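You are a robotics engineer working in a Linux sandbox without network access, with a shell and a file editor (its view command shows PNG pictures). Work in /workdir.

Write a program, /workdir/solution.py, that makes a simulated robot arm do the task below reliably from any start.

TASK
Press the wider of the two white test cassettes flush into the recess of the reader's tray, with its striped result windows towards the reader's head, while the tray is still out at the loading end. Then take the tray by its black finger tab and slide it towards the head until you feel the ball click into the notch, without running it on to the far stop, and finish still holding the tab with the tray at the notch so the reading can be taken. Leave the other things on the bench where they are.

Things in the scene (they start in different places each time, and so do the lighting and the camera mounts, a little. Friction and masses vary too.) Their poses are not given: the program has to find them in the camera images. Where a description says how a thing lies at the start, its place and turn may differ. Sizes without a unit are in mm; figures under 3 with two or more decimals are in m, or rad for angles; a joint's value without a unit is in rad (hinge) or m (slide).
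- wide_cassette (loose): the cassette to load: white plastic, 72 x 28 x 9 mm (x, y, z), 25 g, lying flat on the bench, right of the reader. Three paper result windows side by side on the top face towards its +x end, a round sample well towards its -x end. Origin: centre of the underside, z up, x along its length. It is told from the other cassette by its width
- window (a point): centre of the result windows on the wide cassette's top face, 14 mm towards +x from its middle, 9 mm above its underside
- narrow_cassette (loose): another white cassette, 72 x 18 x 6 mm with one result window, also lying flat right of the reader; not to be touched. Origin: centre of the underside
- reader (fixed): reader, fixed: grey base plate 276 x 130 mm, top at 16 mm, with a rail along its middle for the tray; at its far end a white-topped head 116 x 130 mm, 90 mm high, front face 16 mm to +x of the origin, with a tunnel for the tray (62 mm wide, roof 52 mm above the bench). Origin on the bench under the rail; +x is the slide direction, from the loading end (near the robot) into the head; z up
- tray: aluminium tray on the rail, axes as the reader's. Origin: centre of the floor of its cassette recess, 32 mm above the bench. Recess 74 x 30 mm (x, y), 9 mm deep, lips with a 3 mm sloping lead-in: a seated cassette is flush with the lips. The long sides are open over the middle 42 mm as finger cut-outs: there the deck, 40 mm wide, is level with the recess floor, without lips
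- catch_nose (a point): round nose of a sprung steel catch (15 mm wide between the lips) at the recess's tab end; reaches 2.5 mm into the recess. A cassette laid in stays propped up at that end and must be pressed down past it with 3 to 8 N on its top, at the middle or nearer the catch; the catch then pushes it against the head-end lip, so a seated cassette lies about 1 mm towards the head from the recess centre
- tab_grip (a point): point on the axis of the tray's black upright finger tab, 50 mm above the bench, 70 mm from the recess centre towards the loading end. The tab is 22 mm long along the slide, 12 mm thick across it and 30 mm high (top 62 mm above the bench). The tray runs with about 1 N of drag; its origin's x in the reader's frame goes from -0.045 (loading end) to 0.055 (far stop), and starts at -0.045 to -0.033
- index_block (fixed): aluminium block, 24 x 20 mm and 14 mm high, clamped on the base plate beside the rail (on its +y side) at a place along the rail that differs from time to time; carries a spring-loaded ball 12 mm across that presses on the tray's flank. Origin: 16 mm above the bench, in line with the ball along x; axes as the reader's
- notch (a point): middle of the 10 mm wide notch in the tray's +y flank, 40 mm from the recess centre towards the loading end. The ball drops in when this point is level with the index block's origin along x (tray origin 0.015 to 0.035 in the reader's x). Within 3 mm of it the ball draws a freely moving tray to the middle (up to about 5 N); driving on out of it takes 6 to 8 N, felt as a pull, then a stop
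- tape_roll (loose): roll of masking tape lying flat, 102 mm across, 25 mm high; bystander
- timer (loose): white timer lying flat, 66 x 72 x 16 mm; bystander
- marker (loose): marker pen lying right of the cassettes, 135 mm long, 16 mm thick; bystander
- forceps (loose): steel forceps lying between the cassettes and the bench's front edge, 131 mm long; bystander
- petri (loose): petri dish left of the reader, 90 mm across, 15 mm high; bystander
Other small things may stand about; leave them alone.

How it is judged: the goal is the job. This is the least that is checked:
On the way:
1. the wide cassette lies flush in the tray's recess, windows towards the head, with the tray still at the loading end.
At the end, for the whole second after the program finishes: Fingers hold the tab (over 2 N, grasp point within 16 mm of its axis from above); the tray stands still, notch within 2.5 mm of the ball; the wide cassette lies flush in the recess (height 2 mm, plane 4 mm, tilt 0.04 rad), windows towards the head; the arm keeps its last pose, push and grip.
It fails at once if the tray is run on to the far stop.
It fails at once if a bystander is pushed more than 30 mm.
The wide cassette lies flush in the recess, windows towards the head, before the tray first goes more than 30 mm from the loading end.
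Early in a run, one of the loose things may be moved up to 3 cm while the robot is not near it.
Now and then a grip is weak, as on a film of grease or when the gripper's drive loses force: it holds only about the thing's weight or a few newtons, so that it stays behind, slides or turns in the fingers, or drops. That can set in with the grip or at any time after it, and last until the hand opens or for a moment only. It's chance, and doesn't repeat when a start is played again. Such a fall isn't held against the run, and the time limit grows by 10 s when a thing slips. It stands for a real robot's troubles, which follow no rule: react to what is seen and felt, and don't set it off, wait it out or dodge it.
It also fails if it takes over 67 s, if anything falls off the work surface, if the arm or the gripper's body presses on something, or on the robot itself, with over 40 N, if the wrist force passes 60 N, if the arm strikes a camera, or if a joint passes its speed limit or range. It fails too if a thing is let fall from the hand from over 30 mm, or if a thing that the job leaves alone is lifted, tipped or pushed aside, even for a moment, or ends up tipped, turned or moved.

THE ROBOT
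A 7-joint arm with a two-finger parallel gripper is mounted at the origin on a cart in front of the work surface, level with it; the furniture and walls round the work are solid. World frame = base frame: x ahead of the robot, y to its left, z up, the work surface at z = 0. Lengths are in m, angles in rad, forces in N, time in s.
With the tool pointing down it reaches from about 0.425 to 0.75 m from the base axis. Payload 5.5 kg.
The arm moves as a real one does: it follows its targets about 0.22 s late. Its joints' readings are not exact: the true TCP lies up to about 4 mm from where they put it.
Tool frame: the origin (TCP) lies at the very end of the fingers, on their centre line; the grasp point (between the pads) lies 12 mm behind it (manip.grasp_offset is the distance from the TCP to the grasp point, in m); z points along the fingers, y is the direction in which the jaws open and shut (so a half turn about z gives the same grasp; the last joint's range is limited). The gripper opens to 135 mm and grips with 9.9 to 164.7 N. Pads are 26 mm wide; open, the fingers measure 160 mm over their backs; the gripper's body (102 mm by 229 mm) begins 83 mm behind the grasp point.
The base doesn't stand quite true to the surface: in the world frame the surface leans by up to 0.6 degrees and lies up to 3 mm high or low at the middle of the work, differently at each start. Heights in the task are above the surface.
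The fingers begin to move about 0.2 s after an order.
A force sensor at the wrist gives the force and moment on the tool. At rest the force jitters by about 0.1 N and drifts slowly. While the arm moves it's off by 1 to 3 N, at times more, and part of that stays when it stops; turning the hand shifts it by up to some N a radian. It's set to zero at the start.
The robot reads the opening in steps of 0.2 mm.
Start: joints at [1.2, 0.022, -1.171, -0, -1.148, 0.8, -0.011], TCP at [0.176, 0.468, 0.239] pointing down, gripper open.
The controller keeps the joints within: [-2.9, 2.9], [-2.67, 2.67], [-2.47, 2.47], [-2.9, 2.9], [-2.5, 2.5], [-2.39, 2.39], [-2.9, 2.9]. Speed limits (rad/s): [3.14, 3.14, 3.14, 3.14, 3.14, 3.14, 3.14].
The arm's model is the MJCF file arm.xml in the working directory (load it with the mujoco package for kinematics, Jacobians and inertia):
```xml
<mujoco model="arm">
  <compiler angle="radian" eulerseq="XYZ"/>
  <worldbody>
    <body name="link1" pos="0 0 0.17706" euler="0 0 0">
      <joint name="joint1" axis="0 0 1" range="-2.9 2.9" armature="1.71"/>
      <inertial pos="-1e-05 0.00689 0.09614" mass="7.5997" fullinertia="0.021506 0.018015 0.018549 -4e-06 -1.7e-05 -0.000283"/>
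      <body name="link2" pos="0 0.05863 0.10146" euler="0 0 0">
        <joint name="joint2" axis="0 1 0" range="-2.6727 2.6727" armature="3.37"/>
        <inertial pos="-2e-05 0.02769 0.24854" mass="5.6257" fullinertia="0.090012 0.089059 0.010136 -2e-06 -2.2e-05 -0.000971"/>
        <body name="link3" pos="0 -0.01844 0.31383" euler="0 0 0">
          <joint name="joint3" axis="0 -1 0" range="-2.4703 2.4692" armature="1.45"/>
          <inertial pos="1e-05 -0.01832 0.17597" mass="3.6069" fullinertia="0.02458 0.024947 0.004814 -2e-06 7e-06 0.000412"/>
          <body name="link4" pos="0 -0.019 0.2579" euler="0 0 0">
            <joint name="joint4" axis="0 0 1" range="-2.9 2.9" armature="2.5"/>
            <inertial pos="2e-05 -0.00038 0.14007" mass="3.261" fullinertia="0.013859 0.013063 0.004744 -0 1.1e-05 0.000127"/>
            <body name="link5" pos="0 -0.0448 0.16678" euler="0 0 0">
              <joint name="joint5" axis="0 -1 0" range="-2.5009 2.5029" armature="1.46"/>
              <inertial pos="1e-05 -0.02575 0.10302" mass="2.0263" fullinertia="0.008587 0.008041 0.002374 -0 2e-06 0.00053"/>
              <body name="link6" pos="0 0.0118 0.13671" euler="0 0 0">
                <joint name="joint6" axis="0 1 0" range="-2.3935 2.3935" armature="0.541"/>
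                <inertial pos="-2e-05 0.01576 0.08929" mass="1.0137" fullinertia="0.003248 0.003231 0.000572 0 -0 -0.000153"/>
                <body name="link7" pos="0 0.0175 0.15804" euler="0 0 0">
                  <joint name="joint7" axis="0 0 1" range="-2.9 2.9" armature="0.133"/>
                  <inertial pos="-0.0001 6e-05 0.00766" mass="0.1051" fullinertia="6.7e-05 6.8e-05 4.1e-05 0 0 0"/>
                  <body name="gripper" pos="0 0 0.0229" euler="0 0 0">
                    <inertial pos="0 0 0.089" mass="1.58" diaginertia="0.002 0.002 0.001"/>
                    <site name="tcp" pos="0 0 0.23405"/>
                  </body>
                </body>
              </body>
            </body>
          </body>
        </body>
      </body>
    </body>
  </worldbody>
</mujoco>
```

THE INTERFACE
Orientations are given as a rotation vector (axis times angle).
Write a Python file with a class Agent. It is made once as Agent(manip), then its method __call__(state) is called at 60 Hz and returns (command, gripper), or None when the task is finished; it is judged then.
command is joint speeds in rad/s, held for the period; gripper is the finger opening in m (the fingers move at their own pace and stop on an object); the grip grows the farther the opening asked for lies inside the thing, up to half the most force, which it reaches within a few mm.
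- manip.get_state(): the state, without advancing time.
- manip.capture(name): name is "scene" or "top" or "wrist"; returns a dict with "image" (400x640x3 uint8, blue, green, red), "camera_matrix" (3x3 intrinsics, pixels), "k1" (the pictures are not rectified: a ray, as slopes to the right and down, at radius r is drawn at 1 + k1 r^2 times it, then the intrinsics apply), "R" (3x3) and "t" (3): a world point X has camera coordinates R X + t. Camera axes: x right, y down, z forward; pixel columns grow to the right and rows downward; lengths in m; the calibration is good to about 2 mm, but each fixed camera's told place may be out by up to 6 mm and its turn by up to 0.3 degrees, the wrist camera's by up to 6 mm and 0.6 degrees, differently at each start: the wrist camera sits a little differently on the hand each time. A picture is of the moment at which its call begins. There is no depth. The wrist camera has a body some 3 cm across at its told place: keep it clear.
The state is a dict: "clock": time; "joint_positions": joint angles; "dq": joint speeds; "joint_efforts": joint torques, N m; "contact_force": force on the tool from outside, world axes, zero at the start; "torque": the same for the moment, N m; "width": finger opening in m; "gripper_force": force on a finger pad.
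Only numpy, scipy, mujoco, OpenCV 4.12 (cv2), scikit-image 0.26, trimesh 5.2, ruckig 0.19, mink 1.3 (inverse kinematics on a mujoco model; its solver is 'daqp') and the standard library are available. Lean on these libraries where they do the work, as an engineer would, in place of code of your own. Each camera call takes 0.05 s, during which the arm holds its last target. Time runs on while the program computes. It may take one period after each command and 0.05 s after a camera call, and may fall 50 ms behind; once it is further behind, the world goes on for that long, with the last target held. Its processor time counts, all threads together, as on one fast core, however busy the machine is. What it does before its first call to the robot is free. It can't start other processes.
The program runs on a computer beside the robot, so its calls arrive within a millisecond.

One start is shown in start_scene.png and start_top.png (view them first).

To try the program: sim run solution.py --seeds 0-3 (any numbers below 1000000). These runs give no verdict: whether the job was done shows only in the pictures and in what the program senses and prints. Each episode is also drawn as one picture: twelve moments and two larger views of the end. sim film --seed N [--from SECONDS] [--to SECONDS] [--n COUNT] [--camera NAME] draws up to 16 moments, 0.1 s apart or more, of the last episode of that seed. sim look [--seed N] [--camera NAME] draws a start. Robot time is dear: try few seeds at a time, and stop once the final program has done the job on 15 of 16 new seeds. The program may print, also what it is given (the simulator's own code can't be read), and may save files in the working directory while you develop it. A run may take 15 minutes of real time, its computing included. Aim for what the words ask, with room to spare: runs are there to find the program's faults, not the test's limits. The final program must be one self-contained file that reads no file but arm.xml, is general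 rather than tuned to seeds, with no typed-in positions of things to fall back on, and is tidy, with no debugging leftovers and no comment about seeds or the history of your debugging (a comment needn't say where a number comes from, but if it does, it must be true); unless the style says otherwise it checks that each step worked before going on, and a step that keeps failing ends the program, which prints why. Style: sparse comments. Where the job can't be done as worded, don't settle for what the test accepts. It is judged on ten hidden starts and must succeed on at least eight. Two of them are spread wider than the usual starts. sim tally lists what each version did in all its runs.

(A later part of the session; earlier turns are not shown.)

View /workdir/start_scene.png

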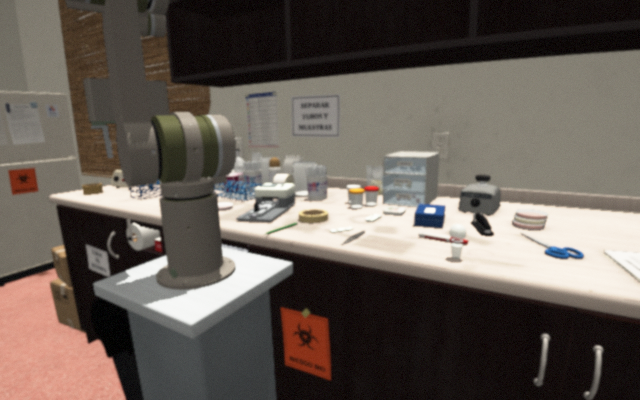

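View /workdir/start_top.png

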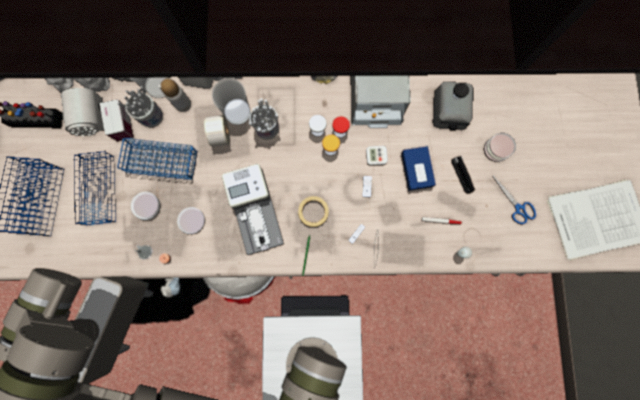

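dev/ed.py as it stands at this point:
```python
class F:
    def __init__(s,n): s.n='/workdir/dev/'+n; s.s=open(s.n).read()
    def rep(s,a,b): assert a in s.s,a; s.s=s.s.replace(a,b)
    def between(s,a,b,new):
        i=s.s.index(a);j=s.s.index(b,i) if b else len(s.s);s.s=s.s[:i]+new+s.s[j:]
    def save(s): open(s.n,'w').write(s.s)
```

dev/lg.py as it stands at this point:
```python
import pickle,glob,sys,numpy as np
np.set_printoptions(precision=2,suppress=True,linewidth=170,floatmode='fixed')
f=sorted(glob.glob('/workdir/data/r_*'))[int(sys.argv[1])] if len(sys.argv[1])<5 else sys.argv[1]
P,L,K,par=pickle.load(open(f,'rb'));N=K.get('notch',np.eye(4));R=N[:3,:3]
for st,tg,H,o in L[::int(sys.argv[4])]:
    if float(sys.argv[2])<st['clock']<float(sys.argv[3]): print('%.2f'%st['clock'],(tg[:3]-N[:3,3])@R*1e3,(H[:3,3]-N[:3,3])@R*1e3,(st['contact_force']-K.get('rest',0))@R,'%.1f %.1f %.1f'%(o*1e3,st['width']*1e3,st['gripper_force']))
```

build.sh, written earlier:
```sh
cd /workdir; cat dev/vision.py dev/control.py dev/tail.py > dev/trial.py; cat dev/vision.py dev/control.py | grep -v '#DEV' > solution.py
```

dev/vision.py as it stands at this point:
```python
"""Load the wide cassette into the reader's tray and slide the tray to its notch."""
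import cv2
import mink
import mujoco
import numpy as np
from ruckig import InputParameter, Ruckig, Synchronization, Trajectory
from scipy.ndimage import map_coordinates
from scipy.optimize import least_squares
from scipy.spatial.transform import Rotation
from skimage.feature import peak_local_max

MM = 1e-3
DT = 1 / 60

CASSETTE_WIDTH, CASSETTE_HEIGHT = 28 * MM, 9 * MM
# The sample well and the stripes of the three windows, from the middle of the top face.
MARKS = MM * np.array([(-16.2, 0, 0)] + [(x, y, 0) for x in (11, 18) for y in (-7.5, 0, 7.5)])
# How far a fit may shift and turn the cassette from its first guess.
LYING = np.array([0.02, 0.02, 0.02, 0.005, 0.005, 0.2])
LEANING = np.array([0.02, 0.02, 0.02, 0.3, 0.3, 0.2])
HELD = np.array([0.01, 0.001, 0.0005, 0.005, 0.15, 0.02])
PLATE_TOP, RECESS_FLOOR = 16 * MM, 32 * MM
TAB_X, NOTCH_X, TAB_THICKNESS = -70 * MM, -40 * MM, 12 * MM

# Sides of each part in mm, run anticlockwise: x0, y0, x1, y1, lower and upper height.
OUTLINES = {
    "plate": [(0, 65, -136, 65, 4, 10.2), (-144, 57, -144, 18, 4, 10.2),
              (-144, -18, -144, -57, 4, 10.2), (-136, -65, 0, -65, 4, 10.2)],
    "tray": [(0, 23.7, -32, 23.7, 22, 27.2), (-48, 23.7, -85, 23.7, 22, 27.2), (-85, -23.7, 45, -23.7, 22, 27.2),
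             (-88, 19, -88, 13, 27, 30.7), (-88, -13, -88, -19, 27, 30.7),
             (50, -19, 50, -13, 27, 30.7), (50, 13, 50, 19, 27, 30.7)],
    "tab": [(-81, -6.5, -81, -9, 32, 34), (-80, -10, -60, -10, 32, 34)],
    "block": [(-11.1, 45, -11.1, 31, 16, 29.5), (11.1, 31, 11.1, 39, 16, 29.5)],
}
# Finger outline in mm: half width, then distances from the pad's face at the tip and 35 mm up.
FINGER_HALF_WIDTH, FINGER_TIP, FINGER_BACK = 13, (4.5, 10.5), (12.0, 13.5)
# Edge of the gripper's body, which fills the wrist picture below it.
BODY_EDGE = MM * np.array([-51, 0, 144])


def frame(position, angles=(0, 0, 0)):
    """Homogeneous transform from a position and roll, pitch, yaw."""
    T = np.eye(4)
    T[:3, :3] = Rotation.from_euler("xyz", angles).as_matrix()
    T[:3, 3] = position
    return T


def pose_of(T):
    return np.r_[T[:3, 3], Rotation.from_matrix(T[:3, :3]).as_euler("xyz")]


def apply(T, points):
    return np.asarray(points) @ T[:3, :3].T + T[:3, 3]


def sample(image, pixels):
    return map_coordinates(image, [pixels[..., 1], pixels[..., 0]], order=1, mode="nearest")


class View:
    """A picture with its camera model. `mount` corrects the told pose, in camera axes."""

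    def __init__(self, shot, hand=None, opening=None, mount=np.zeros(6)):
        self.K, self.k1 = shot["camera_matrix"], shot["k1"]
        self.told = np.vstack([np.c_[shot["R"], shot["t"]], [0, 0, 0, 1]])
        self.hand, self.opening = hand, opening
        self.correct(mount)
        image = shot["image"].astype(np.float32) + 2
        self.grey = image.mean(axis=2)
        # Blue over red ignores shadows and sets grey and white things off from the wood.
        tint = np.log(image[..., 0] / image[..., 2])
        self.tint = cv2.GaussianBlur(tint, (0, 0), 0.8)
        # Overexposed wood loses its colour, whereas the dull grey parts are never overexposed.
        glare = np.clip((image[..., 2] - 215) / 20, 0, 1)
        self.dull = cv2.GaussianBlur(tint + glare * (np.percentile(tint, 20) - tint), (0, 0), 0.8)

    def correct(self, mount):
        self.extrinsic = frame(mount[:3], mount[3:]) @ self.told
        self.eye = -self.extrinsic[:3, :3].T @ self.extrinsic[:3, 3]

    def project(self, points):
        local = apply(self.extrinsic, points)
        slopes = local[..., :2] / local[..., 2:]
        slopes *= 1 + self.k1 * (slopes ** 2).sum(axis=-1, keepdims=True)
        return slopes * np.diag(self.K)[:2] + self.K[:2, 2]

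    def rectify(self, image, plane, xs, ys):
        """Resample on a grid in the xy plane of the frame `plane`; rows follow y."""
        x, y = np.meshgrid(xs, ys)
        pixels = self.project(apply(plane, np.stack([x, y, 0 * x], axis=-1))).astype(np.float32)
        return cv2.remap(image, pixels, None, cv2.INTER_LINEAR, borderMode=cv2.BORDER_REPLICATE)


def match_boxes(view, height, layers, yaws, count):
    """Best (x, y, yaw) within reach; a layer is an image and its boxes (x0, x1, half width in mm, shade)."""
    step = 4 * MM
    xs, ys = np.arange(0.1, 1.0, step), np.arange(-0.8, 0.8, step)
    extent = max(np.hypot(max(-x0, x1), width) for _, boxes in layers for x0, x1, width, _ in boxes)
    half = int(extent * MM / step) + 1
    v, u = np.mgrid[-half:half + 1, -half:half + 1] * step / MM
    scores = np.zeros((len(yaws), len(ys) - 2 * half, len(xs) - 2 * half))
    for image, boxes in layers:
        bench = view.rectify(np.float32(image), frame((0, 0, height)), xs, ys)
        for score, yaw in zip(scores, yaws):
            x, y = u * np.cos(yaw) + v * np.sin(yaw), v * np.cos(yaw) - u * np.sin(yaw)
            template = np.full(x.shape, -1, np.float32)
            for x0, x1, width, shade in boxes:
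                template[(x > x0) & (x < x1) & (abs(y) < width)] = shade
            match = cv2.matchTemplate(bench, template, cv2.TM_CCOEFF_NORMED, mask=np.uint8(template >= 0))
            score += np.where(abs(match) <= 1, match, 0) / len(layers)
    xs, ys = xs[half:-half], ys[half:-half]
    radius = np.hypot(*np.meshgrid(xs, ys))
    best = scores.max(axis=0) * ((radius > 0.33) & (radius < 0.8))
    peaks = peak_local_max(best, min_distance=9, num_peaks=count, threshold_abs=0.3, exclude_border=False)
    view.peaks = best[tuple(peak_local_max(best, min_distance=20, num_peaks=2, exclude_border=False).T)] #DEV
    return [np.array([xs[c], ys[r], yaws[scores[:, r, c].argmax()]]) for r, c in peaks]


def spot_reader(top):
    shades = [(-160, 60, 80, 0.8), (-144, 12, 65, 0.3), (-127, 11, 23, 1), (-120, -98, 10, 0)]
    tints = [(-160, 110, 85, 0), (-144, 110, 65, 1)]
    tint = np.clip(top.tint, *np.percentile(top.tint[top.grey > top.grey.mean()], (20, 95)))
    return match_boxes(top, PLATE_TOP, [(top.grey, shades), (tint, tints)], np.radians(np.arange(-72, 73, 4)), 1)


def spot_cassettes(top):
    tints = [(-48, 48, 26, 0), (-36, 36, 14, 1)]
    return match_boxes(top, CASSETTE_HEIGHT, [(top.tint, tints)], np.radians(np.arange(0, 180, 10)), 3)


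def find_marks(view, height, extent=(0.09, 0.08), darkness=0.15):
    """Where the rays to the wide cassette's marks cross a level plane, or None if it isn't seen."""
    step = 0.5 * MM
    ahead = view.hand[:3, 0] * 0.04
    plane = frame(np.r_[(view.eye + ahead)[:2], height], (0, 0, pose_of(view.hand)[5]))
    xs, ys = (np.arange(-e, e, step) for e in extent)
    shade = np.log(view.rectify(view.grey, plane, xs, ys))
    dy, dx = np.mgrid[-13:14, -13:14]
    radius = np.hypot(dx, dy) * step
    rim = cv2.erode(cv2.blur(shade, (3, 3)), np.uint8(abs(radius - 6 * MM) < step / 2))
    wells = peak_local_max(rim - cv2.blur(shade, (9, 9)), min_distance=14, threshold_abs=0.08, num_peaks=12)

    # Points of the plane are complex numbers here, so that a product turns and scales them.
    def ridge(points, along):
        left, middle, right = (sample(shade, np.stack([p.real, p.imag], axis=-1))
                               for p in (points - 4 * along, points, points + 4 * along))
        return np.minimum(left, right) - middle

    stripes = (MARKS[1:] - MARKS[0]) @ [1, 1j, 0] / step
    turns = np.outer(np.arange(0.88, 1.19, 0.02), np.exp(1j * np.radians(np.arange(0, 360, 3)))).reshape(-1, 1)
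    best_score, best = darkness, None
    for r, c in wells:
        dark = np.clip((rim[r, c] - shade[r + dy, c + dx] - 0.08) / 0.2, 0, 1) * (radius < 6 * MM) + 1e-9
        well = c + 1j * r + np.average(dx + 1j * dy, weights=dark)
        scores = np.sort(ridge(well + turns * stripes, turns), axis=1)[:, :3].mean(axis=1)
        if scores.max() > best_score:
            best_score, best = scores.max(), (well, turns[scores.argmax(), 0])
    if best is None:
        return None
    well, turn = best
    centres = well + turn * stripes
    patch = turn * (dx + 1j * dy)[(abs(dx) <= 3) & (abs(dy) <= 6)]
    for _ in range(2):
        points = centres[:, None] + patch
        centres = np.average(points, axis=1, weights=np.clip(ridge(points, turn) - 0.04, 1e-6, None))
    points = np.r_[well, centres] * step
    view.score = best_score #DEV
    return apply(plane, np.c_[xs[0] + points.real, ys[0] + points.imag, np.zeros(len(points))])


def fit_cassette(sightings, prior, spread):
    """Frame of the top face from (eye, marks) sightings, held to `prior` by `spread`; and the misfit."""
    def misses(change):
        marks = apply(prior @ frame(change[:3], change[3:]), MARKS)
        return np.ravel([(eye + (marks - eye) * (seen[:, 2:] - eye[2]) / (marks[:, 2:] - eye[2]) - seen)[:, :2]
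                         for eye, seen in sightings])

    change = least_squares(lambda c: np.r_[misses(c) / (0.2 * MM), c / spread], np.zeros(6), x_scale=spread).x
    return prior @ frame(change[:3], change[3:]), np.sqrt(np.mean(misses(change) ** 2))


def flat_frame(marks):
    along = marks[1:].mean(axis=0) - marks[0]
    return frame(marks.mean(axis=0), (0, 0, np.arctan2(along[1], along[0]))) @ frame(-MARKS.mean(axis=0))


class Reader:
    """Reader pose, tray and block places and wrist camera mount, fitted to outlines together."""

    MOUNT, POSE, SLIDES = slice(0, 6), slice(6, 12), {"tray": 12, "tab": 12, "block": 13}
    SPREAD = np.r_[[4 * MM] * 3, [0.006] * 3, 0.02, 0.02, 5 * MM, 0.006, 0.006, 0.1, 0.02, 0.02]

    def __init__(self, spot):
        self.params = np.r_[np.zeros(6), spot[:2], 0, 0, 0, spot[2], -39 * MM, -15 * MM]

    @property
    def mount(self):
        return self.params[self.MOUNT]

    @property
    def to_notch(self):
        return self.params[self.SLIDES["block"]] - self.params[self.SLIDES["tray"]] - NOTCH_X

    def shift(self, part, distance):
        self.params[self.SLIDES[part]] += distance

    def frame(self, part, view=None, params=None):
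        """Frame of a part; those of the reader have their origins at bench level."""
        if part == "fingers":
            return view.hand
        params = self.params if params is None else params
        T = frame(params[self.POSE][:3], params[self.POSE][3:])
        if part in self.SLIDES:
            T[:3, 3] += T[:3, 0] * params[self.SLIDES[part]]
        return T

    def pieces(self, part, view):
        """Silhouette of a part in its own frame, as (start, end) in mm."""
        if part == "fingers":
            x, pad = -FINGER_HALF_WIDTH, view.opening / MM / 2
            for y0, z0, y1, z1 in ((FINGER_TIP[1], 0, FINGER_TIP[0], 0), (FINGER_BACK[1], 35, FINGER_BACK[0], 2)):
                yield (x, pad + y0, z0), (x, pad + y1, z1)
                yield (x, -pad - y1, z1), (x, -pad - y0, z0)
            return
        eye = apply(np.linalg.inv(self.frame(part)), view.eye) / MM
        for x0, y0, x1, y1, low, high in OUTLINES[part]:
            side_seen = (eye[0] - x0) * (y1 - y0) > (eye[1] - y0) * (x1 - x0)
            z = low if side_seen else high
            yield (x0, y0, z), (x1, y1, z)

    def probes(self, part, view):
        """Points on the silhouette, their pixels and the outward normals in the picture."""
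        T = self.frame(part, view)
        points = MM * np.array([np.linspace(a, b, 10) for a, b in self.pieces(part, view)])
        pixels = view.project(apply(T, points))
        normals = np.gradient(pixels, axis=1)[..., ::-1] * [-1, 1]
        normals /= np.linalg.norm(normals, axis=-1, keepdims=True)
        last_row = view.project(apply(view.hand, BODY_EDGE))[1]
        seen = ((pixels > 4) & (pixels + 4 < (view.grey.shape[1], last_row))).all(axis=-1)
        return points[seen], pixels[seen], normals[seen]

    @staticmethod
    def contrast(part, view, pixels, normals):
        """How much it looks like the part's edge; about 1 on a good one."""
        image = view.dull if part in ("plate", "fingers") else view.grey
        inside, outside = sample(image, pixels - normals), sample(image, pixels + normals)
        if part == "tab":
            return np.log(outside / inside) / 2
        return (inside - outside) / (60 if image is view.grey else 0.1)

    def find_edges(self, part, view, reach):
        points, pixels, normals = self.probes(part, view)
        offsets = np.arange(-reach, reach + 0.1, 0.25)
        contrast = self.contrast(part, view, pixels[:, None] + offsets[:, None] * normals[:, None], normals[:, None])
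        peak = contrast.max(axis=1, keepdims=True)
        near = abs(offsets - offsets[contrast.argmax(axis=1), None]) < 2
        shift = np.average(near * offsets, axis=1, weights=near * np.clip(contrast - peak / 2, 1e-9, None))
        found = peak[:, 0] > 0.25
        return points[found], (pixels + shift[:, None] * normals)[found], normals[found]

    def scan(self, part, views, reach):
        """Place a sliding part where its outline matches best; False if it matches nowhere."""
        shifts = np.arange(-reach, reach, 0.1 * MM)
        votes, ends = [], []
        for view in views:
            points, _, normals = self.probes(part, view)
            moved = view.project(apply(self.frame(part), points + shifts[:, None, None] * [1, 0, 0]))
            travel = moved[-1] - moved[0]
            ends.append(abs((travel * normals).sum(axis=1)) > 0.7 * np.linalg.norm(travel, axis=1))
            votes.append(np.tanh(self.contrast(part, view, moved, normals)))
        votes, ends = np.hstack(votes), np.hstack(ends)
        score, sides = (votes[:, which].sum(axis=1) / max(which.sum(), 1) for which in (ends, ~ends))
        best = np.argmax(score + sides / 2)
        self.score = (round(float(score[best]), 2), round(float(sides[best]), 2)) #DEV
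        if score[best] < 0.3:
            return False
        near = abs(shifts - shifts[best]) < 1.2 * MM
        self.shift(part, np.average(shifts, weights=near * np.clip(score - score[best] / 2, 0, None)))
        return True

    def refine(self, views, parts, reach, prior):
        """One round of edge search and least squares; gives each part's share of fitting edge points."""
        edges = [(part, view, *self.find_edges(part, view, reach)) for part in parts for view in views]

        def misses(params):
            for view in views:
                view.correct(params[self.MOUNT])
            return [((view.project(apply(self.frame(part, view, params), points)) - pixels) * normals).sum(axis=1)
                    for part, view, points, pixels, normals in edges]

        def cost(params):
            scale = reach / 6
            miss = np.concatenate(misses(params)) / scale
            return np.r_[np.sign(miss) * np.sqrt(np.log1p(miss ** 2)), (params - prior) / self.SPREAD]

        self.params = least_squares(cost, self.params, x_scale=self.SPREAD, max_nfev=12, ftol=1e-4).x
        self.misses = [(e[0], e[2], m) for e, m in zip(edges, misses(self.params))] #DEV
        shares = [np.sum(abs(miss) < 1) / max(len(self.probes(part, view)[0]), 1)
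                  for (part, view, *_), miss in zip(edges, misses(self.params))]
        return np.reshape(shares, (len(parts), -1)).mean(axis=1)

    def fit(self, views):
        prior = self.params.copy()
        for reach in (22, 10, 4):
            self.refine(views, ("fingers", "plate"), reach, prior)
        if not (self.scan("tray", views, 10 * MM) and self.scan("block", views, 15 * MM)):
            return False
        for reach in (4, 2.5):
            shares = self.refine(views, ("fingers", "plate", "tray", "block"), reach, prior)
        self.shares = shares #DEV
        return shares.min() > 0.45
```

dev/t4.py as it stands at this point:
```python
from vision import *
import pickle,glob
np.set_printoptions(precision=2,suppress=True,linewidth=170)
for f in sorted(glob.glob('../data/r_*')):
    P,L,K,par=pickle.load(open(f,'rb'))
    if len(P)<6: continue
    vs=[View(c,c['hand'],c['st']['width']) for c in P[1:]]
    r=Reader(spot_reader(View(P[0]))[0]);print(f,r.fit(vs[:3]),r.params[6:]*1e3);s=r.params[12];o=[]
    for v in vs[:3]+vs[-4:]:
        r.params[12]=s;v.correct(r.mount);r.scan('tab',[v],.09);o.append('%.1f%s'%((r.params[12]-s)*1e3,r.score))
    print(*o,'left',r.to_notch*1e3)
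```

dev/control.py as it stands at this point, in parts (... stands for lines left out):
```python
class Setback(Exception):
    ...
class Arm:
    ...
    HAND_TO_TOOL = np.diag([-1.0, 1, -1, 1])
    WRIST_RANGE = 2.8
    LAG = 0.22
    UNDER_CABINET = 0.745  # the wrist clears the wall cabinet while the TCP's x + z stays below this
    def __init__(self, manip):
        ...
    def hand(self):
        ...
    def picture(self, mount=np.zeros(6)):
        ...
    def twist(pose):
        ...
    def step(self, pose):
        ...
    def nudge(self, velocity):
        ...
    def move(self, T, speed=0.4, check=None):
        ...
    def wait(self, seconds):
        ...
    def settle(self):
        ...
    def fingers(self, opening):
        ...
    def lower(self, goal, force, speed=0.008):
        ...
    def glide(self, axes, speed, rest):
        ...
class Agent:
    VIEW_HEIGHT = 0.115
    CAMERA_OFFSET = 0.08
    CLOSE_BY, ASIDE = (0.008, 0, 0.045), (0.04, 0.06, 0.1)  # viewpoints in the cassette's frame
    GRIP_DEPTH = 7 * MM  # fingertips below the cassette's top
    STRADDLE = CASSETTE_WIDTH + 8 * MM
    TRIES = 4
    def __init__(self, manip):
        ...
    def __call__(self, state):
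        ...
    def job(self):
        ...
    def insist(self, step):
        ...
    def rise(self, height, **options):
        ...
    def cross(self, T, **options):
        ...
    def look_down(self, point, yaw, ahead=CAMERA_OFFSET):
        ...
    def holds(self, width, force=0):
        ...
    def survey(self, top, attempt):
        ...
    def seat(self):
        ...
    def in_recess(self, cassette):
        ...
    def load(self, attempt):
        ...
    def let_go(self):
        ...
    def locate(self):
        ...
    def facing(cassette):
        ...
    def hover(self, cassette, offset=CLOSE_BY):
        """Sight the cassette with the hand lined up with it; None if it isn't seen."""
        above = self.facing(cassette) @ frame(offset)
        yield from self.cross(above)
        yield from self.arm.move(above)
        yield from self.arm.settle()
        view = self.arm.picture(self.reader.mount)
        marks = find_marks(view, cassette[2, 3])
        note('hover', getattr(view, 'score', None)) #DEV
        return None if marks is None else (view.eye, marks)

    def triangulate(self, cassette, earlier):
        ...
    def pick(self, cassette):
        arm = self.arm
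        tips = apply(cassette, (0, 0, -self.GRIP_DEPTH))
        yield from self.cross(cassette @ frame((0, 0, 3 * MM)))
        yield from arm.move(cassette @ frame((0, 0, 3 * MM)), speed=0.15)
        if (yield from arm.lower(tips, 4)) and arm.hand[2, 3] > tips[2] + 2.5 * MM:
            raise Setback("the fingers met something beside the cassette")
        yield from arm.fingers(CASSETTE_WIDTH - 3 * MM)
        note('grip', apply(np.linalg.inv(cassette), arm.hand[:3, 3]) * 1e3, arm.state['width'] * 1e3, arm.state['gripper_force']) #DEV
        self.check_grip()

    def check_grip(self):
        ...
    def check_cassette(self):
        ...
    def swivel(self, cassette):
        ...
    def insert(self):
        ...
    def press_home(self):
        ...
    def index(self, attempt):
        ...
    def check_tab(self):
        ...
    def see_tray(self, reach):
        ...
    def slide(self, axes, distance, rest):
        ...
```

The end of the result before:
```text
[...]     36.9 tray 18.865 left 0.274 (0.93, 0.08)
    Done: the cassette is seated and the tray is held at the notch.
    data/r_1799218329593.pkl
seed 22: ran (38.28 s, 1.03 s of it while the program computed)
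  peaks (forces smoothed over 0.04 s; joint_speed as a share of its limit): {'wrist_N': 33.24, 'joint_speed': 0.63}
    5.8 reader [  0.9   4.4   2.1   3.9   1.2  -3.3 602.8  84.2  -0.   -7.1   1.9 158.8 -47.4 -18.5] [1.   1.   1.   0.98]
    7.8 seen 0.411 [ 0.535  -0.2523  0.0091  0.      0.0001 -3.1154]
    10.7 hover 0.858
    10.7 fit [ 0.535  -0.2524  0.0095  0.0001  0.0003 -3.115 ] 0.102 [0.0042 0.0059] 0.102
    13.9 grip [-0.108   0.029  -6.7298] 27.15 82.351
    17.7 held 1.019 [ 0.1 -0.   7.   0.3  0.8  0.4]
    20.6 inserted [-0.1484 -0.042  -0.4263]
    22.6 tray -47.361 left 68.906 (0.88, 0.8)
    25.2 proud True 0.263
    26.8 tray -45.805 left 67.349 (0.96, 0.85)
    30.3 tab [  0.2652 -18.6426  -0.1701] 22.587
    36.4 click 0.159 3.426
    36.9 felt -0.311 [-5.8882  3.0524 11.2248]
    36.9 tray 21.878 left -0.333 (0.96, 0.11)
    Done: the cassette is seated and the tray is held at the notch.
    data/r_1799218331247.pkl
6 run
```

```bash
cd /workdir/dev; python - <<'E'
from ed import F
f=F('vision.py')
f.rep("-144","-141");f.rep("-136","-133");f.rep('"tray", views, 10 * MM','"tray", views, 12 * MM');f.rep('"block", views, 15 * MM','"block", views, 18 * MM')
f.save()
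E
sh build.sh; cat > inj.py <<'E'

_A2 = Agent
class Agent(_A2):
    t1 = t2 = None; over = False
    def __call__(s, st):
        t = st['clock']; o = s.arm.opening
        p = apply(np.linalg.inv(s.reader.frame('plate')), s.arm.hand[:3, 3]) if s.reader else np.zeros(3)
        if s.t1 is None and abs(o - .025) < 1e-4 and p[1] > DROP_Y and p[2] > .04: s.t1 = t; note('INJECT drop')
        if TAB and s.t2 is None and .011 < o < .012 and p[0] > -.085: s.t2 = t; note('INJECT tab')
        if s.t2 and o > .02: s.over = True
        loose = s.t2 and not s.over and (TAB == 'weak' or t < s.t2 + .8)
        if TAB == 'grease' and s.t2 and not s.over: st = dict(st, gripper_force=22., width=.0119)
        r = super().__call__(st)
        if r is None: return r
        if s.t1 and t < s.t1 + .25: return r[0], .031
        if loose: return r[0], .0135
        return r
E
cd ..; i=0; for c in "-0.26 'weak' 0" "-0.115 'grease' 3" "-0.07 None 17"; do set -- $c; i=$((i+1)); (cat dev/trial.py dev/inj.py; echo "DROP_Y=$1; TAB=$2") > dev/inj$i.py; sim run dev/inj$i.py --seeds $3; done
```

```text
seed 0: ran (67.39 s, 1.09 s of it while the program computed)
  peaks (forces smoothed over 0.04 s; joint_speed as a share of its limit): {'wrist_N': 32.01, 'joint_speed': 0.56}
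  printed:
    5.8 reader [   2.6    5.6   -0.8   -1.8   -5.3   -5.2  572.1  165.3    6.2    1.6   -0.7 -193.5  -38.7   -8.4] [1.   1.   1.   0.73]
    7.9 seen 0.55 [ 0.422  -0.1956  0.012   0.0001 -0.0001 -1.1423]
    9.8 hover 1.027
    9.8 fit [ 0.4219 -0.1956  0.0133 -0.      0.0009 -1.1428] 0.077 [0.0035 0.0219] 0.069
    9.8 vs seat [ -40.1 -383.1  -33.2   -1.6   -0.  -949.3]
    13.0 grip [-0.034   0.2117 -6.7905] 26.969 82.353
    14.4 INJECT drop
    At 14.7 s the cassette slipped from the fingers; trying again.
    17.5 seen 0.271 [ 0.4906  0.0358  0.0123  0.     -0.     -0.266 ]
    19.3 hover 0.467
    19.3 fit [ 0.4906  0.0355  0.0142  0.0001  0.0079 -0.2616] 0.328 [0.0406 0.1477] 0.166
    19.3 vs seat [ -17.1 -143.3  -30.9   38.9  148.3  -51.4]
    22.7 grip [ 0.1368  0.6983 -6.5503] 26.788 75.315
    25.0 held 0.747 [  -1.1   -0.2    6.9   -0.6 -100.1    6.5]
    28.4 inserted [ 0.6796  0.1128 -1.5058]
    30.5 tray -37.863 left 69.499 (0.82, 0.89)
    30.5 vs seat [ 1.9  0.6 -0.  -1.6  0.7  6.6]
    32.9 proud True 2.684
    At 33.3 s the cassette doesn't lie flush; trying again.
    36.2 seen 0.393 [ 0.5372  0.1724  0.0492  0.0004 -0.0004 -0.1875]
    37.8 hover 0.769
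    37.8 fit [ 0.537   0.1722  0.0518  0.0006 -0.0019 -0.1887] 0.128 [ 0.0122 -0.0561] 0.104
    41.1 grip [ 0.0345 -0.4102 -7.5494] 26.969 82.351
    42.7 held 0.701 [ -0.2  -0.2   7.    0.2 -63.5  -0. ]
    45.8 inserted [0.9434 0.382  1.1738]
    47.8 tray -36.157 left 67.794 (0.92, 0.79)
    47.8 vs seat [-0.   0.5 -0.  -1.6  0.7 -1.8]
    50.5 proud True -0.298
    52.1 tray -35.218 left 66.854 (0.94, 0.86)
    55.5 tab [-1.4247 -4.7219  3.3753] 22.564
    57.9 INJECT tab
    At 58.2 s the grip on the tab is not firm; trying again.
    59.8 tray -4.287 left 35.923 (0.9, 0.88)
    63.1 tab [  0.1554 -16.6849   2.8668] 22.536
    HIGH FORCE [  1.0136   3.1947 -18.1714]
    data/r_1799218442051.pkl
seed 0 drawn, picture: /workdir/pics/film_29_0.png
1 run
seed 3: ran (57.14 s, 1.07 s of it while the program computed)
  peaks (forces smoothed over 0.04 s; joint_speed as a share of its limit): {'wrist_N': 35.18, 'joint_speed': 0.78}
  printed:
    5.5 reader [  2.    2.4  -2.8  -1.7  -9.   -0.8 525.1 152.1   0.7   1.3  -5.3 251.9 -35.  -16.5] [1.   1.   0.95 0.77]
    7.6 seen 0.351 [ 0.5683 -0.1614  0.0075 -0.0001 -0.0001  1.7933]
    10.1 hover 0.598
    10.1 fit [ 0.568  -0.1617  0.0084 -0.0001  0.0003  1.7942] 0.196 [-0.0034  0.0054] 0.196
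    10.1 vs seat [  -2.4 -314.6  -32.6    5.2    1.7 1542.2]
    13.4 grip [-0.9561  0.3336 -6.6753] 27.15 82.342
    15.3 INJECT drop
    At 15.6 s the cassette slipped from the fingers; trying again.
    18.6 seen 0.416 [ 0.5081  0.0914  0.0239  0.0002 -0.0001  0.2523]
    20.3 hover 0.638
    20.3 fit [ 0.5081  0.0911  0.0253  0.0003 -0.0001  0.2512] 0.107 [ 0.0135 -0.0018] 0.106
    20.3 vs seat [  2.7 -54.8 -16.1  -1.    5.2  -0.8]
    23.5 grip [ 0.2831  0.7985 -6.6855] 26.969 82.344
    25.6 held 0.607 [-0.4 -0.1  7.   0.1  0.5  3.9]
    28.5 inserted [-0.0423 -0.3292 -0.013 ]
    30.4 tray -34.045 left 57.576 (0.74, 0.73)
    30.4 vs seat [ 0.1 -0.2 -0.  -1.3  5.3  3.4]
    33.2 proud True -0.627
    34.8 tray -32.881 left 56.413 (0.89, 0.77)
    38.2 tab [-0.5161 -1.3248  0.0921] 22.204
    40.4 INJECT tab
    At 45.8 s the tray jammed or passed the notch without a click; trying again.
    47.4 tray 13.04 left 10.491 (0.86, 0.77)
    51.1 tab [  0.1799 -16.6308  -0.1293] 22.079
    55.1 click 0.313 4.018
    55.8 felt 0.181 [ -6.6967 -10.9745   2.6494]
    55.8 tray 23.334 left 0.198 (0.82, 0.08)
    Done: the cassette is seated and the tray is held at the notch.
    data/r_1799218505163.pkl
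seed 3 drawn, picture: /workdir/pics/film_30_3.png
1 run
seed 17: stopped at 59.08 s: the force at the wrist passed 60 N (59.08 s, 1.01 s of it while the program computed)
  peaks (forces smoothed over 0.04 s; joint_speed as a share of its limit): {'wrist_N': 69.94, 'joint_speed': 0.71}
  printed:
    5.7 reader [  -0.9   -0.1   -4.2    0.3    2.9    7.2  530.7   88.9    4.7    4.9   -0.6 -195.   -34.3  -13.5] [1.   1.   0.98 0.87]
    7.3 seen 0.363 [ 0.5601 -0.1222  0.0107 -0.     -0.0001  1.6612]
    9.8 hover 0.701
    9.8 fit [ 0.5602 -0.1222  0.0107 -0.0003 -0.0005  1.661 ] 0.089 [-0.0176 -0.0134] 0.085
    9.8 vs seat [ 103.4 -201.4  -34.     1.6    4.  1856. ]
    13.1 grip [-0.2954 -0.0869 -6.7421] 27.15 82.348
    15.4 INJECT drop
    At 16.1 s the cassette slipped from the fingers; trying again.
    At 29.2 s the wide cassette is not to be seen; trying again.
    31.5 seen 0.191 [ 0.5112  0.1031  0.0393 -0.0029 -0.0008 -1.7699]
    33.9 hover None
    35.5 hover None
    37.2 hover None
    43.9 seen 0.174 [ 0.5925 -0.243   0.0413  0.0003  0.0011  2.1845]
    46.5 hover None
    48.2 hover None
    50.0 hover None
    57.2 seen 0.07 [ 0.5259  0.1192  0.0124  0.0014  0.0016 -1.7813]
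    HIGH FORCE [-45.6474  -5.1512 149.2985]
    data/r_1799218576708.pkl
seed 17 drawn, picture: /workdir/pics/film_31_17.png
1 run
```

```bash
cd /workdir; python - <<'E'
import pickle,cv2,numpy as np
P=pickle.load(open('data/r_1799218576708.pkl','rb'))[0];Q=pickle.load(open('data/r_1799218442051.pkl','rb'))[0]
print([round(p['st']['clock'],1) for p in P])
at=lambda P,t:min(P,key=lambda p:abs(p['st']['clock']-t))['image'][:320]
im=[at(P,t) for t in (19,31.5,33.9,43.9,57.2)]+[at(Q,t) for t in (19.3,25,30.5,37.8)]
cv2.imwrite('pics/a.png',np.vstack([np.hstack(im[i:i+3]) for i in (0,3,6)]))
E
python dev/lg.py data/r_1799218576708.pkl 15.3 16.3 4
```

View /workdir/pics/a.png

```text
[0.0, 2.8, 4.5, 5.7, 7.3, 9.8, 19.0, 20.2, 21.9, 23.1, 24.7, 25.9, 28.0, 29.2, 31.5, 33.9, 35.5, 37.2, 39.9, 41.1, 42.3, 43.9, 46.5, 48.2, 50.0, 52.3, 54.0, 55.2, 57.2]
15.37 [494.63  79.35  59.58] [484.88  22.28  62.36] [ 0.06 -1.23 -0.30] 25.0 27.2 82.3
15.43 [496.63  89.46  59.63] [487.54  38.30  62.41] [ 0.82 -0.55  1.15] 25.0 27.2 82.3
15.50 [497.58  94.26  59.66] [490.16  54.03  62.47] [ 1.15  0.48 -0.38] 25.0 27.2 82.3
15.57 [497.75  95.15  59.66] [492.28  67.61  62.49] [ 0.07  1.94 -0.05] 25.0 27.2 82.3
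15.63 [497.75  95.15  59.66] [493.78  77.85  62.44] [ 0.94  1.85 -0.17] 25.0 28.1 0.0
15.70 [497.75  95.15  59.66] [494.86  84.65  62.09] [ 0.36  0.47 -0.12] 25.0 30.2 0.0
15.77 [497.75  95.15  59.66] [496.14  88.85  61.67] [1.20 0.47 0.59] 25.0 30.8 0.0
15.83 [497.75  95.15  59.66] [496.95  91.28  61.27] [1.34 0.39 0.07] 25.0 31.0 0.0
15.90 [497.75  95.15  59.66] [497.38  92.72  60.91] [0.79 0.04 0.01] 25.0 28.8 0.0
15.97 [497.75  95.15  59.66] [497.57  94.00  60.63] [ 1.01 -0.04 -0.17] 25.0 25.9 0.0
16.03 [497.75  95.15  59.66] [497.74  94.61  60.45] [ 0.18 -0.45  0.16] 25.0 25.2 0.0
16.10 [497.75  95.15  59.66] [497.89  94.87  60.35] [ 0.38 -0.68 -0.02] 25.0 25.0 0.0
16.17 [497.75  95.15  59.66] [498.00  95.03  60.29] [ 0.46 -0.46  0.29] 25.0 25.0 0.0
16.23 [497.75  95.15  59.66] [498.07  95.14  60.25] [ 0.31 -0.36  0.14] 25.0 25.0 0.0
```

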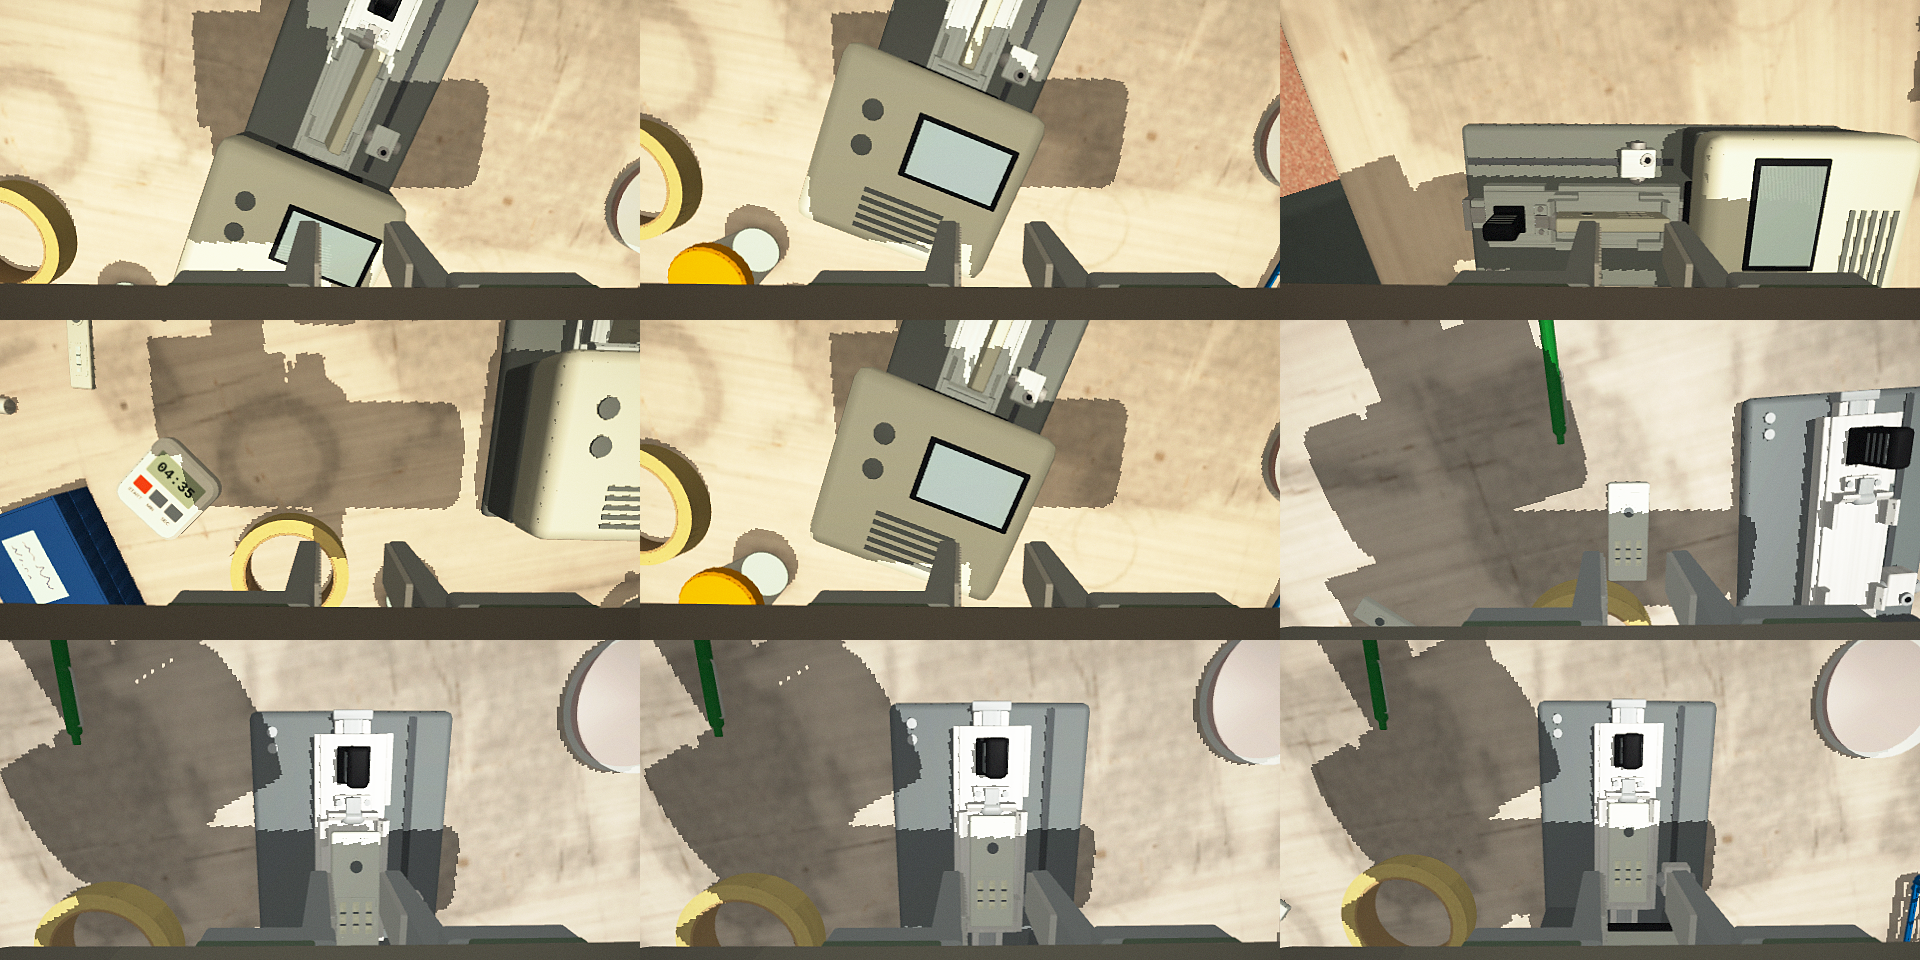

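```bash
cd /workdir/dev; cp vision.py vision_old.py; python - <<'E'
from ed import F
f=F('vision.py')
f.between("    # Points of the plane are complex","        if scores.max() > best_score",'''    # Points of the plane are complex numbers here, so that a product turns and scales them.
    def at(points):
        return sample(shade, np.stack([points.real, points.imag], axis=-1))

    def ridge(points, along):
        return np.minimum(at(points - 4 * along), at(points + 4 * along)) - at(points)

    stripes, blanks = ((points - MARKS[0]) @ [1, 1j, 0] / step for points in (MARKS[1:], BLANKS))
    compass = np.exp(1j * np.radians(np.arange(0, 360, 3)))
    turns = np.outer(np.arange(0.88, 1.19, 0.02), compass).reshape(-1, 1)
    outer, inner = ((WELL_RADIUS + margin) / step * compass[::4] for margin in (0.7 * MM, -0.7 * MM))
    best_score, best = darkness, None
    for r, c in wells:
        centres = (c + 1j * r + (dx + 1j * dy) / 3).reshape(-1, 1)
        roundness = np.tanh(2 * (at(centres + outer) - at(centres + inner))).mean(axis=1)
        if roundness.max() < 0.3:
            continue
        well = np.average(centres[:, 0], weights=np.clip(roundness - 0.85 * roundness.max(), 0, None))
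        scores = np.sort(ridge(well + turns * stripes, turns), axis=1)[:, :3].mean(axis=1)
        scores -= np.clip(ridge(well + turns * blanks, turns), 0, None).mean(axis=1)
''')
f.rep("            best_score, best = scores.max(),","            view.round = roundness.max() #DEV\n            best_score, best = scores.max(),")
f.rep("# How far a fit","BLANKS = MM * np.array([(x, y, 0) for x in (-8, -5, -2, 7, 14.5, 29) for y in (-7.5, 0, 7.5)])\nWELL_RADIUS = 3.7 * MM\n# How far a fit")
f.rep("from the middle of the top face.","from the middle of the top face; plain spots.")
f.save()
E
cat > t7.py <<'E'
from vision import *
import vision_old,pickle,glob,time
cv2.setNumThreads(1)
for f in sorted(glob.glob('../data/r_*')):
    P,L,K,par=pickle.load(open(f,'rb'))
    if len(P)<6: continue
    o=[]
    for c in P[1:]:
        v=View(c,c['hand'],c['st']['width'],par[:6]);z=par[8]+.009
        b=vision_old.find_marks(v,z,(.12,.22),0.05);so=v.score if b is not None else 0
        t=time.process_time();a=find_marks(v,z,(.12,.22),0.03);t=time.process_time()-t
        if a is None and b is None: continue
        o.append('%.0fs:%.2f>'%(c['st']['clock'],so)+('-' if a is None else '%.2f/r%.2f'%(v.score,v.round)+('' if b is None else '/d%.1f'%(1e3*np.linalg.norm(a[0]-b[0])))))
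    print(f[-10:-4],*o)
print(t)
E
OMP_NUM_THREADS=1 python t7.py
```

```text
241356 8s:0.51>0.57/r0.68/d0.2 9s:0.76>0.80/r0.85/d0.0 21s:0.82>0.83/r0.84/d0.1 24s:0.95>0.91/r0.87/d0.1
562914 5s:0.08>- 7s:0.47>0.46/r0.86/d0.2 9s:1.06>1.07/r0.95/d0.0 15s:0.27>- 20s:0.95>0.92/r0.91/d0.0 23s:0.85>0.87/r0.93/d0.0
564802 3s:0.12>0.15/r0.68/d0.4 4s:0.07>- 6s:0.27>0.28/r0.71/d0.7 7s:0.10>0.11/r0.45/d0.0 9s:0.55>0.53/r0.90/d0.0 15s:0.09>- 20s:0.66>0.66/r0.87/d0.1 23s:0.68>0.67/r0.89/d0.0
193036 4s:0.06>- 8s:0.51>0.51/r0.85/d0.0 9s:0.69>0.72/r0.89/d0.1 16s:0.16>0.17/r0.51/d0.0 21s:0.63>0.64/r0.86/d0.1
197209 3s:0.08>0.07/r0.43/d1.8 8s:0.59>0.58/r0.78/d0.0 9s:0.64>0.66/r0.83/d0.1 16s:0.11>0.11/r0.44/d0.1 21s:0.61>0.57/r0.76/d0.1
218037 7s:0.43>0.42/r0.85/d0.0 8s:0.56>0.56/r0.88/d0.2 10s:0.57>0.55/r0.88/d0.1 19s:0.68>0.64/r0.78/d0.1 26s:0.34>0.33/r0.84/d0.0 28s:0.66>0.64/r0.78/d0.2 35s:0.05>0.03/r0.47/d0.1 40s:0.62>0.62/r0.82/d0.0 54s:0.00>0.10/r0.37
223556 3s:0.00>0.03/r0.59 4s:0.06>- 6s:0.14>- 8s:0.27>0.26/r0.80/d0.0 9s:0.58>0.55/r0.82/d0.1 18s:0.56>0.60/r0.83/d0.1 25s:0.09>- 29s:0.59>0.56/r0.74/d0.1 34s:0.15>0.15/r0.76/d0.0 36s:0.08>0.10/r0.62/d86.6 37s:0.30>0.29/r0.76/d0.0 42s:0.18>0.18/r0.77/d0.0 44s:0.44>0.14/r0.34/d66.5 45s:0.23>0.20/r0.74/d0.1 51s:0.27>0.28/r0.76/d0.0 52s:0.50>0.54/r0.35/d0.5 53s:0.29>0.28/r0.74/d0.0
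892142 3s:0.08>- 8s:0.35>0.36/r0.77/d0.0 10s:0.58>0.53/r0.83/d0.0 21s:0.59>0.57/r0.78/d0.0
893234 4s:0.25>0.20/r0.65/d0.4 6s:0.00>0.04/r0.54 7s:0.37>0.37/r0.84/d0.0 10s:0.65>0.60/r0.87/d0.0 21s:0.64>0.63/r0.84/d0.0
902099 3s:0.00>0.04/r0.60 4s:0.07>0.04/r0.65/d0.2 6s:0.13>- 8s:0.26>0.25/r0.80/d0.0 10s:0.56>0.54/r0.85/d0.1 18s:0.53>0.52/r0.85/d0.0 25s:0.05>- 30s:0.52>0.52/r0.79/d0.0
288674 8s:0.19>0.19/r0.48/d0.2 10s:0.76>0.72/r0.89/d0.1 17s:0.07>0.07/r0.51/d0.1 22s:0.90>0.88/r0.87/d0.0 26s:0.00>0.05/r0.37
289295 7s:0.27>0.27/r0.75/d1.3 9s:0.38>0.40/r0.87/d0.0 11s:0.45>0.45/r0.68/d0.2 22s:0.62>0.61/r0.84/d0.0
289880 3s:0.08>- 7s:0.36>0.36/r0.75/d0.0 10s:0.60>0.60/r0.78/d0.0 22s:0.65>0.64/r0.74/d0.0
292170 5s:0.11>0.20/r0.33/d2.9 8s:0.32>0.32/r0.75/d0.0 11s:0.66>0.65/r0.89/d0.0 23s:0.51>0.53/r0.88/d0.1 27s:0.00>0.12/r0.48
329593 8s:0.29>0.28/r0.78/d0.0 10s:0.76>0.73/r0.91/d0.0 17s:0.13>0.11/r0.52/d1.2 22s:0.42>0.47/r0.75/d0.2 37s:0.06>-
331247 3s:0.07>0.03/r0.52/d2.2 5s:0.00>0.03/r0.39 6s:0.00>0.03/r0.45 8s:0.41>0.40/r0.92/d0.0 11s:0.88>0.83/r0.95/d0.1 18s:0.05>- 23s:1.09>1.03/r0.93/d0.1 37s:0.00>0.05/r0.43
442051 5s:0.22>0.12/r0.56/d1.6 8s:0.55>0.51/r0.66/d0.1 10s:0.77>0.76/r0.84/d0.0 17s:0.27>0.29/r0.65/d0.1 19s:0.70>0.71/r0.75/d1.5 31s:0.32>0.39/r0.83/d0.1 36s:0.39>0.40/r0.77/d0.0 38s:0.73>0.71/r0.90/d0.1 48s:0.82>0.78/r0.86/d0.1
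505163 3s:0.06>- 8s:0.35>0.35/r0.78/d0.0 10s:0.59>0.55/r0.82/d0.0 19s:0.42>0.40/r0.77/d0.0 20s:0.62>0.60/r0.82/d0.0 30s:0.70>0.69/r0.77/d0.0
576708 4s:0.25>0.20/r0.65/d0.4 7s:0.36>0.35/r0.83/d0.0 10s:0.61>0.61/r0.89/d0.0 22s:0.06>- 28s:0.06>0.09/r0.60/d1.3 29s:0.06>- 31s:0.19>0.23/r0.64/d0.2 36s:0.17>0.09/r0.38/d59.6 37s:0.05>- 44s:0.17>- 48s:0.17>- 50s:0.30>- 57s:0.07>0.07/r0.57/d1.5
0.06104413400000297
```

```bash
cd /workdir/dev; python - <<'E'
from ed import F
f=F('vision.py')
f.rep("for x in (-8, -5, -2, 7, 14.5, 29) for y in (-7.5, 0, 7.5)","for x in (-3, 11, 18) for y in (-11.3, -3.75, 3.75, 11.3)")
f.rep("scores -= np.clip","scores -= 1.5 * np.clip")
f.rep("# Finger outline","# Parts the fingers must not come down on, in mm: frame, x0, x1, half width, top.\nOBSTACLES = [(\"plate\", 14, 137, 67, 95), (\"tray\", -81, -59, 7, 64), (\"tray\", -88, 50, 23, 30)]\n# Finger outline")
f.rep("    def pieces(self","""    def blocks(self, hand, opening):
        \"\"\"Whether the fingertips would be inside the reader at this hand frame.\"\"\"
        back = opening / MM / 2 + FINGER_BACK[0]
        tips = [(x, y, 0) for x in (-FINGER_HALF_WIDTH, 0, FINGER_HALF_WIDTH) for y in np.linspace(-back, back, 9)]
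        for part, x0, x1, width, top in OBSTACLES:
            x, y, z = apply(np.linalg.inv(self.frame(part)) @ hand, MM * np.array(tips)).T / MM
            if np.any((x > x0) & (x < x1) & (abs(y) < width) & (z < top)):
                return True
        return False

    def pieces(self""")
f.save()
f=F('control.py')
f.rep("        yield from self.cross(above)\n","        if self.reader.blocks(above, self.STRADDLE):\n            above[2, 3] = self.VIEW_HEIGHT\n        yield from self.cross(above)\n")
f.rep("""        yield from self.cross(cassette @ frame((0, 0, 3 * MM)))
        yield from arm.move(cassette @ frame((0, 0, 3 * MM)), speed=0.15)
""","""        above = cassette @ frame((0, 0, 3 * MM))
        if self.reader.blocks(above, self.STRADDLE):
            raise Setback("the cassette lies too close to the reader's parts for the fingers")
        yield from self.cross(above)
        yield from arm.move(above, speed=0.15)
""")
f.save()
E
OMP_NUM_THREADS=1 python t7.py | sed 's#/r[0-9.]*##g; s#/d[0-9.]*##g' && sh build.sh && cd .. && (cat dev/trial.py dev/inj.py; echo "DROP_Y=-0.26; TAB='weak'") > dev/inj1.py && sim run dev/inj1.py --seeds 0
```

```text
241356 8s:0.51>0.57 9s:0.76>0.79 21s:0.82>0.83 24s:0.95>0.91
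562914 5s:0.08>- 6s:0.00>0.05 7s:0.47>0.46 9s:1.06>1.09 15s:0.27>- 20s:0.95>0.93 23s:0.85>0.87
564802 3s:0.12>0.05 4s:0.07>- 6s:0.27>0.28 7s:0.10>0.10 9s:0.55>0.53 15s:0.09>- 20s:0.66>0.67 23s:0.68>0.68
193036 4s:0.06>- 8s:0.51>0.50 9s:0.69>0.72 16s:0.16>- 21s:0.63>0.64
197209 3s:0.08>0.06 8s:0.59>0.57 9s:0.64>0.65 16s:0.11>- 21s:0.61>0.57
218037 7s:0.43>0.42 8s:0.56>0.58 10s:0.57>0.56 19s:0.68>0.65 26s:0.34>0.34 28s:0.66>0.63 35s:0.05>- 40s:0.62>0.63
223556 3s:0.00>0.04 4s:0.06>- 6s:0.14>- 8s:0.27>0.27 9s:0.58>0.53 18s:0.56>0.60 25s:0.09>- 29s:0.59>0.56 34s:0.15>0.15 36s:0.08>0.08 37s:0.30>0.28 42s:0.18>0.17 44s:0.44>0.11 45s:0.23>0.20 51s:0.27>0.28 52s:0.50>0.53 53s:0.29>0.28
892142 3s:0.08>- 8s:0.35>0.36 10s:0.58>0.54 21s:0.59>0.58
893234 4s:0.25>0.20 6s:0.00>0.04 7s:0.37>0.34 10s:0.65>0.60 21s:0.64>0.64
902099 3s:0.00>0.05 4s:0.07>- 6s:0.13>- 8s:0.26>0.26 10s:0.56>0.53 18s:0.53>0.52 25s:0.05>- 30s:0.52>0.51
288674 8s:0.19>0.19 10s:0.76>0.71 17s:0.07>- 22s:0.90>0.89 26s:0.00>0.04
289295 7s:0.27>0.28 9s:0.38>0.40 11s:0.45>0.45 22s:0.62>0.62
289880 3s:0.08>- 7s:0.36>0.35 10s:0.60>0.60 22s:0.65>0.64
292170 5s:0.11>0.08 8s:0.32>0.31 11s:0.66>0.66 23s:0.51>0.53 27s:0.00>0.14
329593 8s:0.29>0.28 10s:0.76>0.73 17s:0.13>- 22s:0.42>0.47 37s:0.06>-
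331247 3s:0.07>- 8s:0.41>0.41 11s:0.88>0.85 18s:0.05>- 23s:1.09>1.04
442051 5s:0.22>0.11 8s:0.55>0.52 10s:0.77>0.75 17s:0.27>0.30 19s:0.70>0.70 31s:0.32>0.38 36s:0.39>0.40 38s:0.73>0.72 48s:0.82>0.77
505163 3s:0.06>- 8s:0.35>0.36 10s:0.59>0.57 19s:0.42>0.40 20s:0.62>0.61 30s:0.70>0.69
576708 4s:0.25>0.20 7s:0.36>0.35 10s:0.61>0.61 22s:0.06>- 28s:0.06>0.04 29s:0.06>- 31s:0.19>- 36s:0.17>0.05 37s:0.05>- 44s:0.17>- 48s:0.17>- 50s:0.30>- 57s:0.07>-
0.058605301000000054
seed 0: ran (51.53 s, 0.97 s of it while the program computed)
  peaks (forces smoothed over 0.04 s; joint_speed as a share of its limit): {'wrist_N': 24.54, 'joint_speed': 0.56}
  printed:
    5.8 reader [   2.6    5.6   -0.8   -1.8   -5.2   -5.1  572.2  165.3    6.2    1.8   -0.6 -193.5  -38.7   -8.4] [1.   1.   1.   0.73]
    7.8 seen 0.52 [ 0.4219 -0.1956  0.0131  0.0001 -0.0001 -1.1425]
    9.7 hover 0.717
    9.7 fit [ 0.4219 -0.1956  0.0135  0.0003  0.0008 -1.1427] 0.072 [0.0156 0.0199] 0.063
    9.7 vs seat [ -40.2 -383.1  -32.9   -1.3   -0.3 -949.2]
    13.0 grip [-0.005   0.1733 -6.6835] 26.969 82.353
    14.3 INJECT drop
    At 14.6 s the cassette slipped from the fingers; trying again.
    17.4 seen 0.266 [ 0.4906  0.0361  0.0136  0.0003 -0.0001 -0.2648]
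    19.2 hover 0.678
    19.2 fit [ 0.4906  0.036   0.0143  0.0002  0.0011 -0.2638] 0.095 [0.0127 0.0238] 0.086
    19.2 vs seat [ -17.3 -142.6  -32.6   -1.6    1.6  -70.3]
    22.5 grip [ 0.059   0.1688 -6.648 ] 26.969 82.353
    24.7 held 0.757 [-0.1 -0.1  7.   0.5  7.7 -1.6]
    27.6 inserted [-0.1344 -0.0244  0.1935]
    29.5 tray -38.248 left 69.869 (0.91, 0.86)
    29.5 vs seat [ 0.1  0.3 -0.  -1.8  0.6 -2.6]
    32.2 proud True -0.299
    33.8 tray -37.652 left 69.273 (0.95, 0.86)
    37.1 tab [ 0.1987 -3.8092  1.9657] 22.682
    39.6 INJECT tab
    At 39.8 s the grip on the tab is not firm; trying again.
    41.4 tray -5.022 left 36.642 (0.89, 0.89)
    44.9 tab [ -0.2028 -15.2761   3.224 ] 22.579
    49.6 click 0.14 3.369
    50.2 felt -0.069 [-9.3723 -7.1241 11.7055]
    50.2 tray 31.659 left -0.038 (0.96, 0.09)
    Done: the cassette is seated and the tray is held at the notch.
    data/r_1799218960987.pkl
seed 0 drawn, picture: /workdir/pics/film_32_0.png
1 run
```

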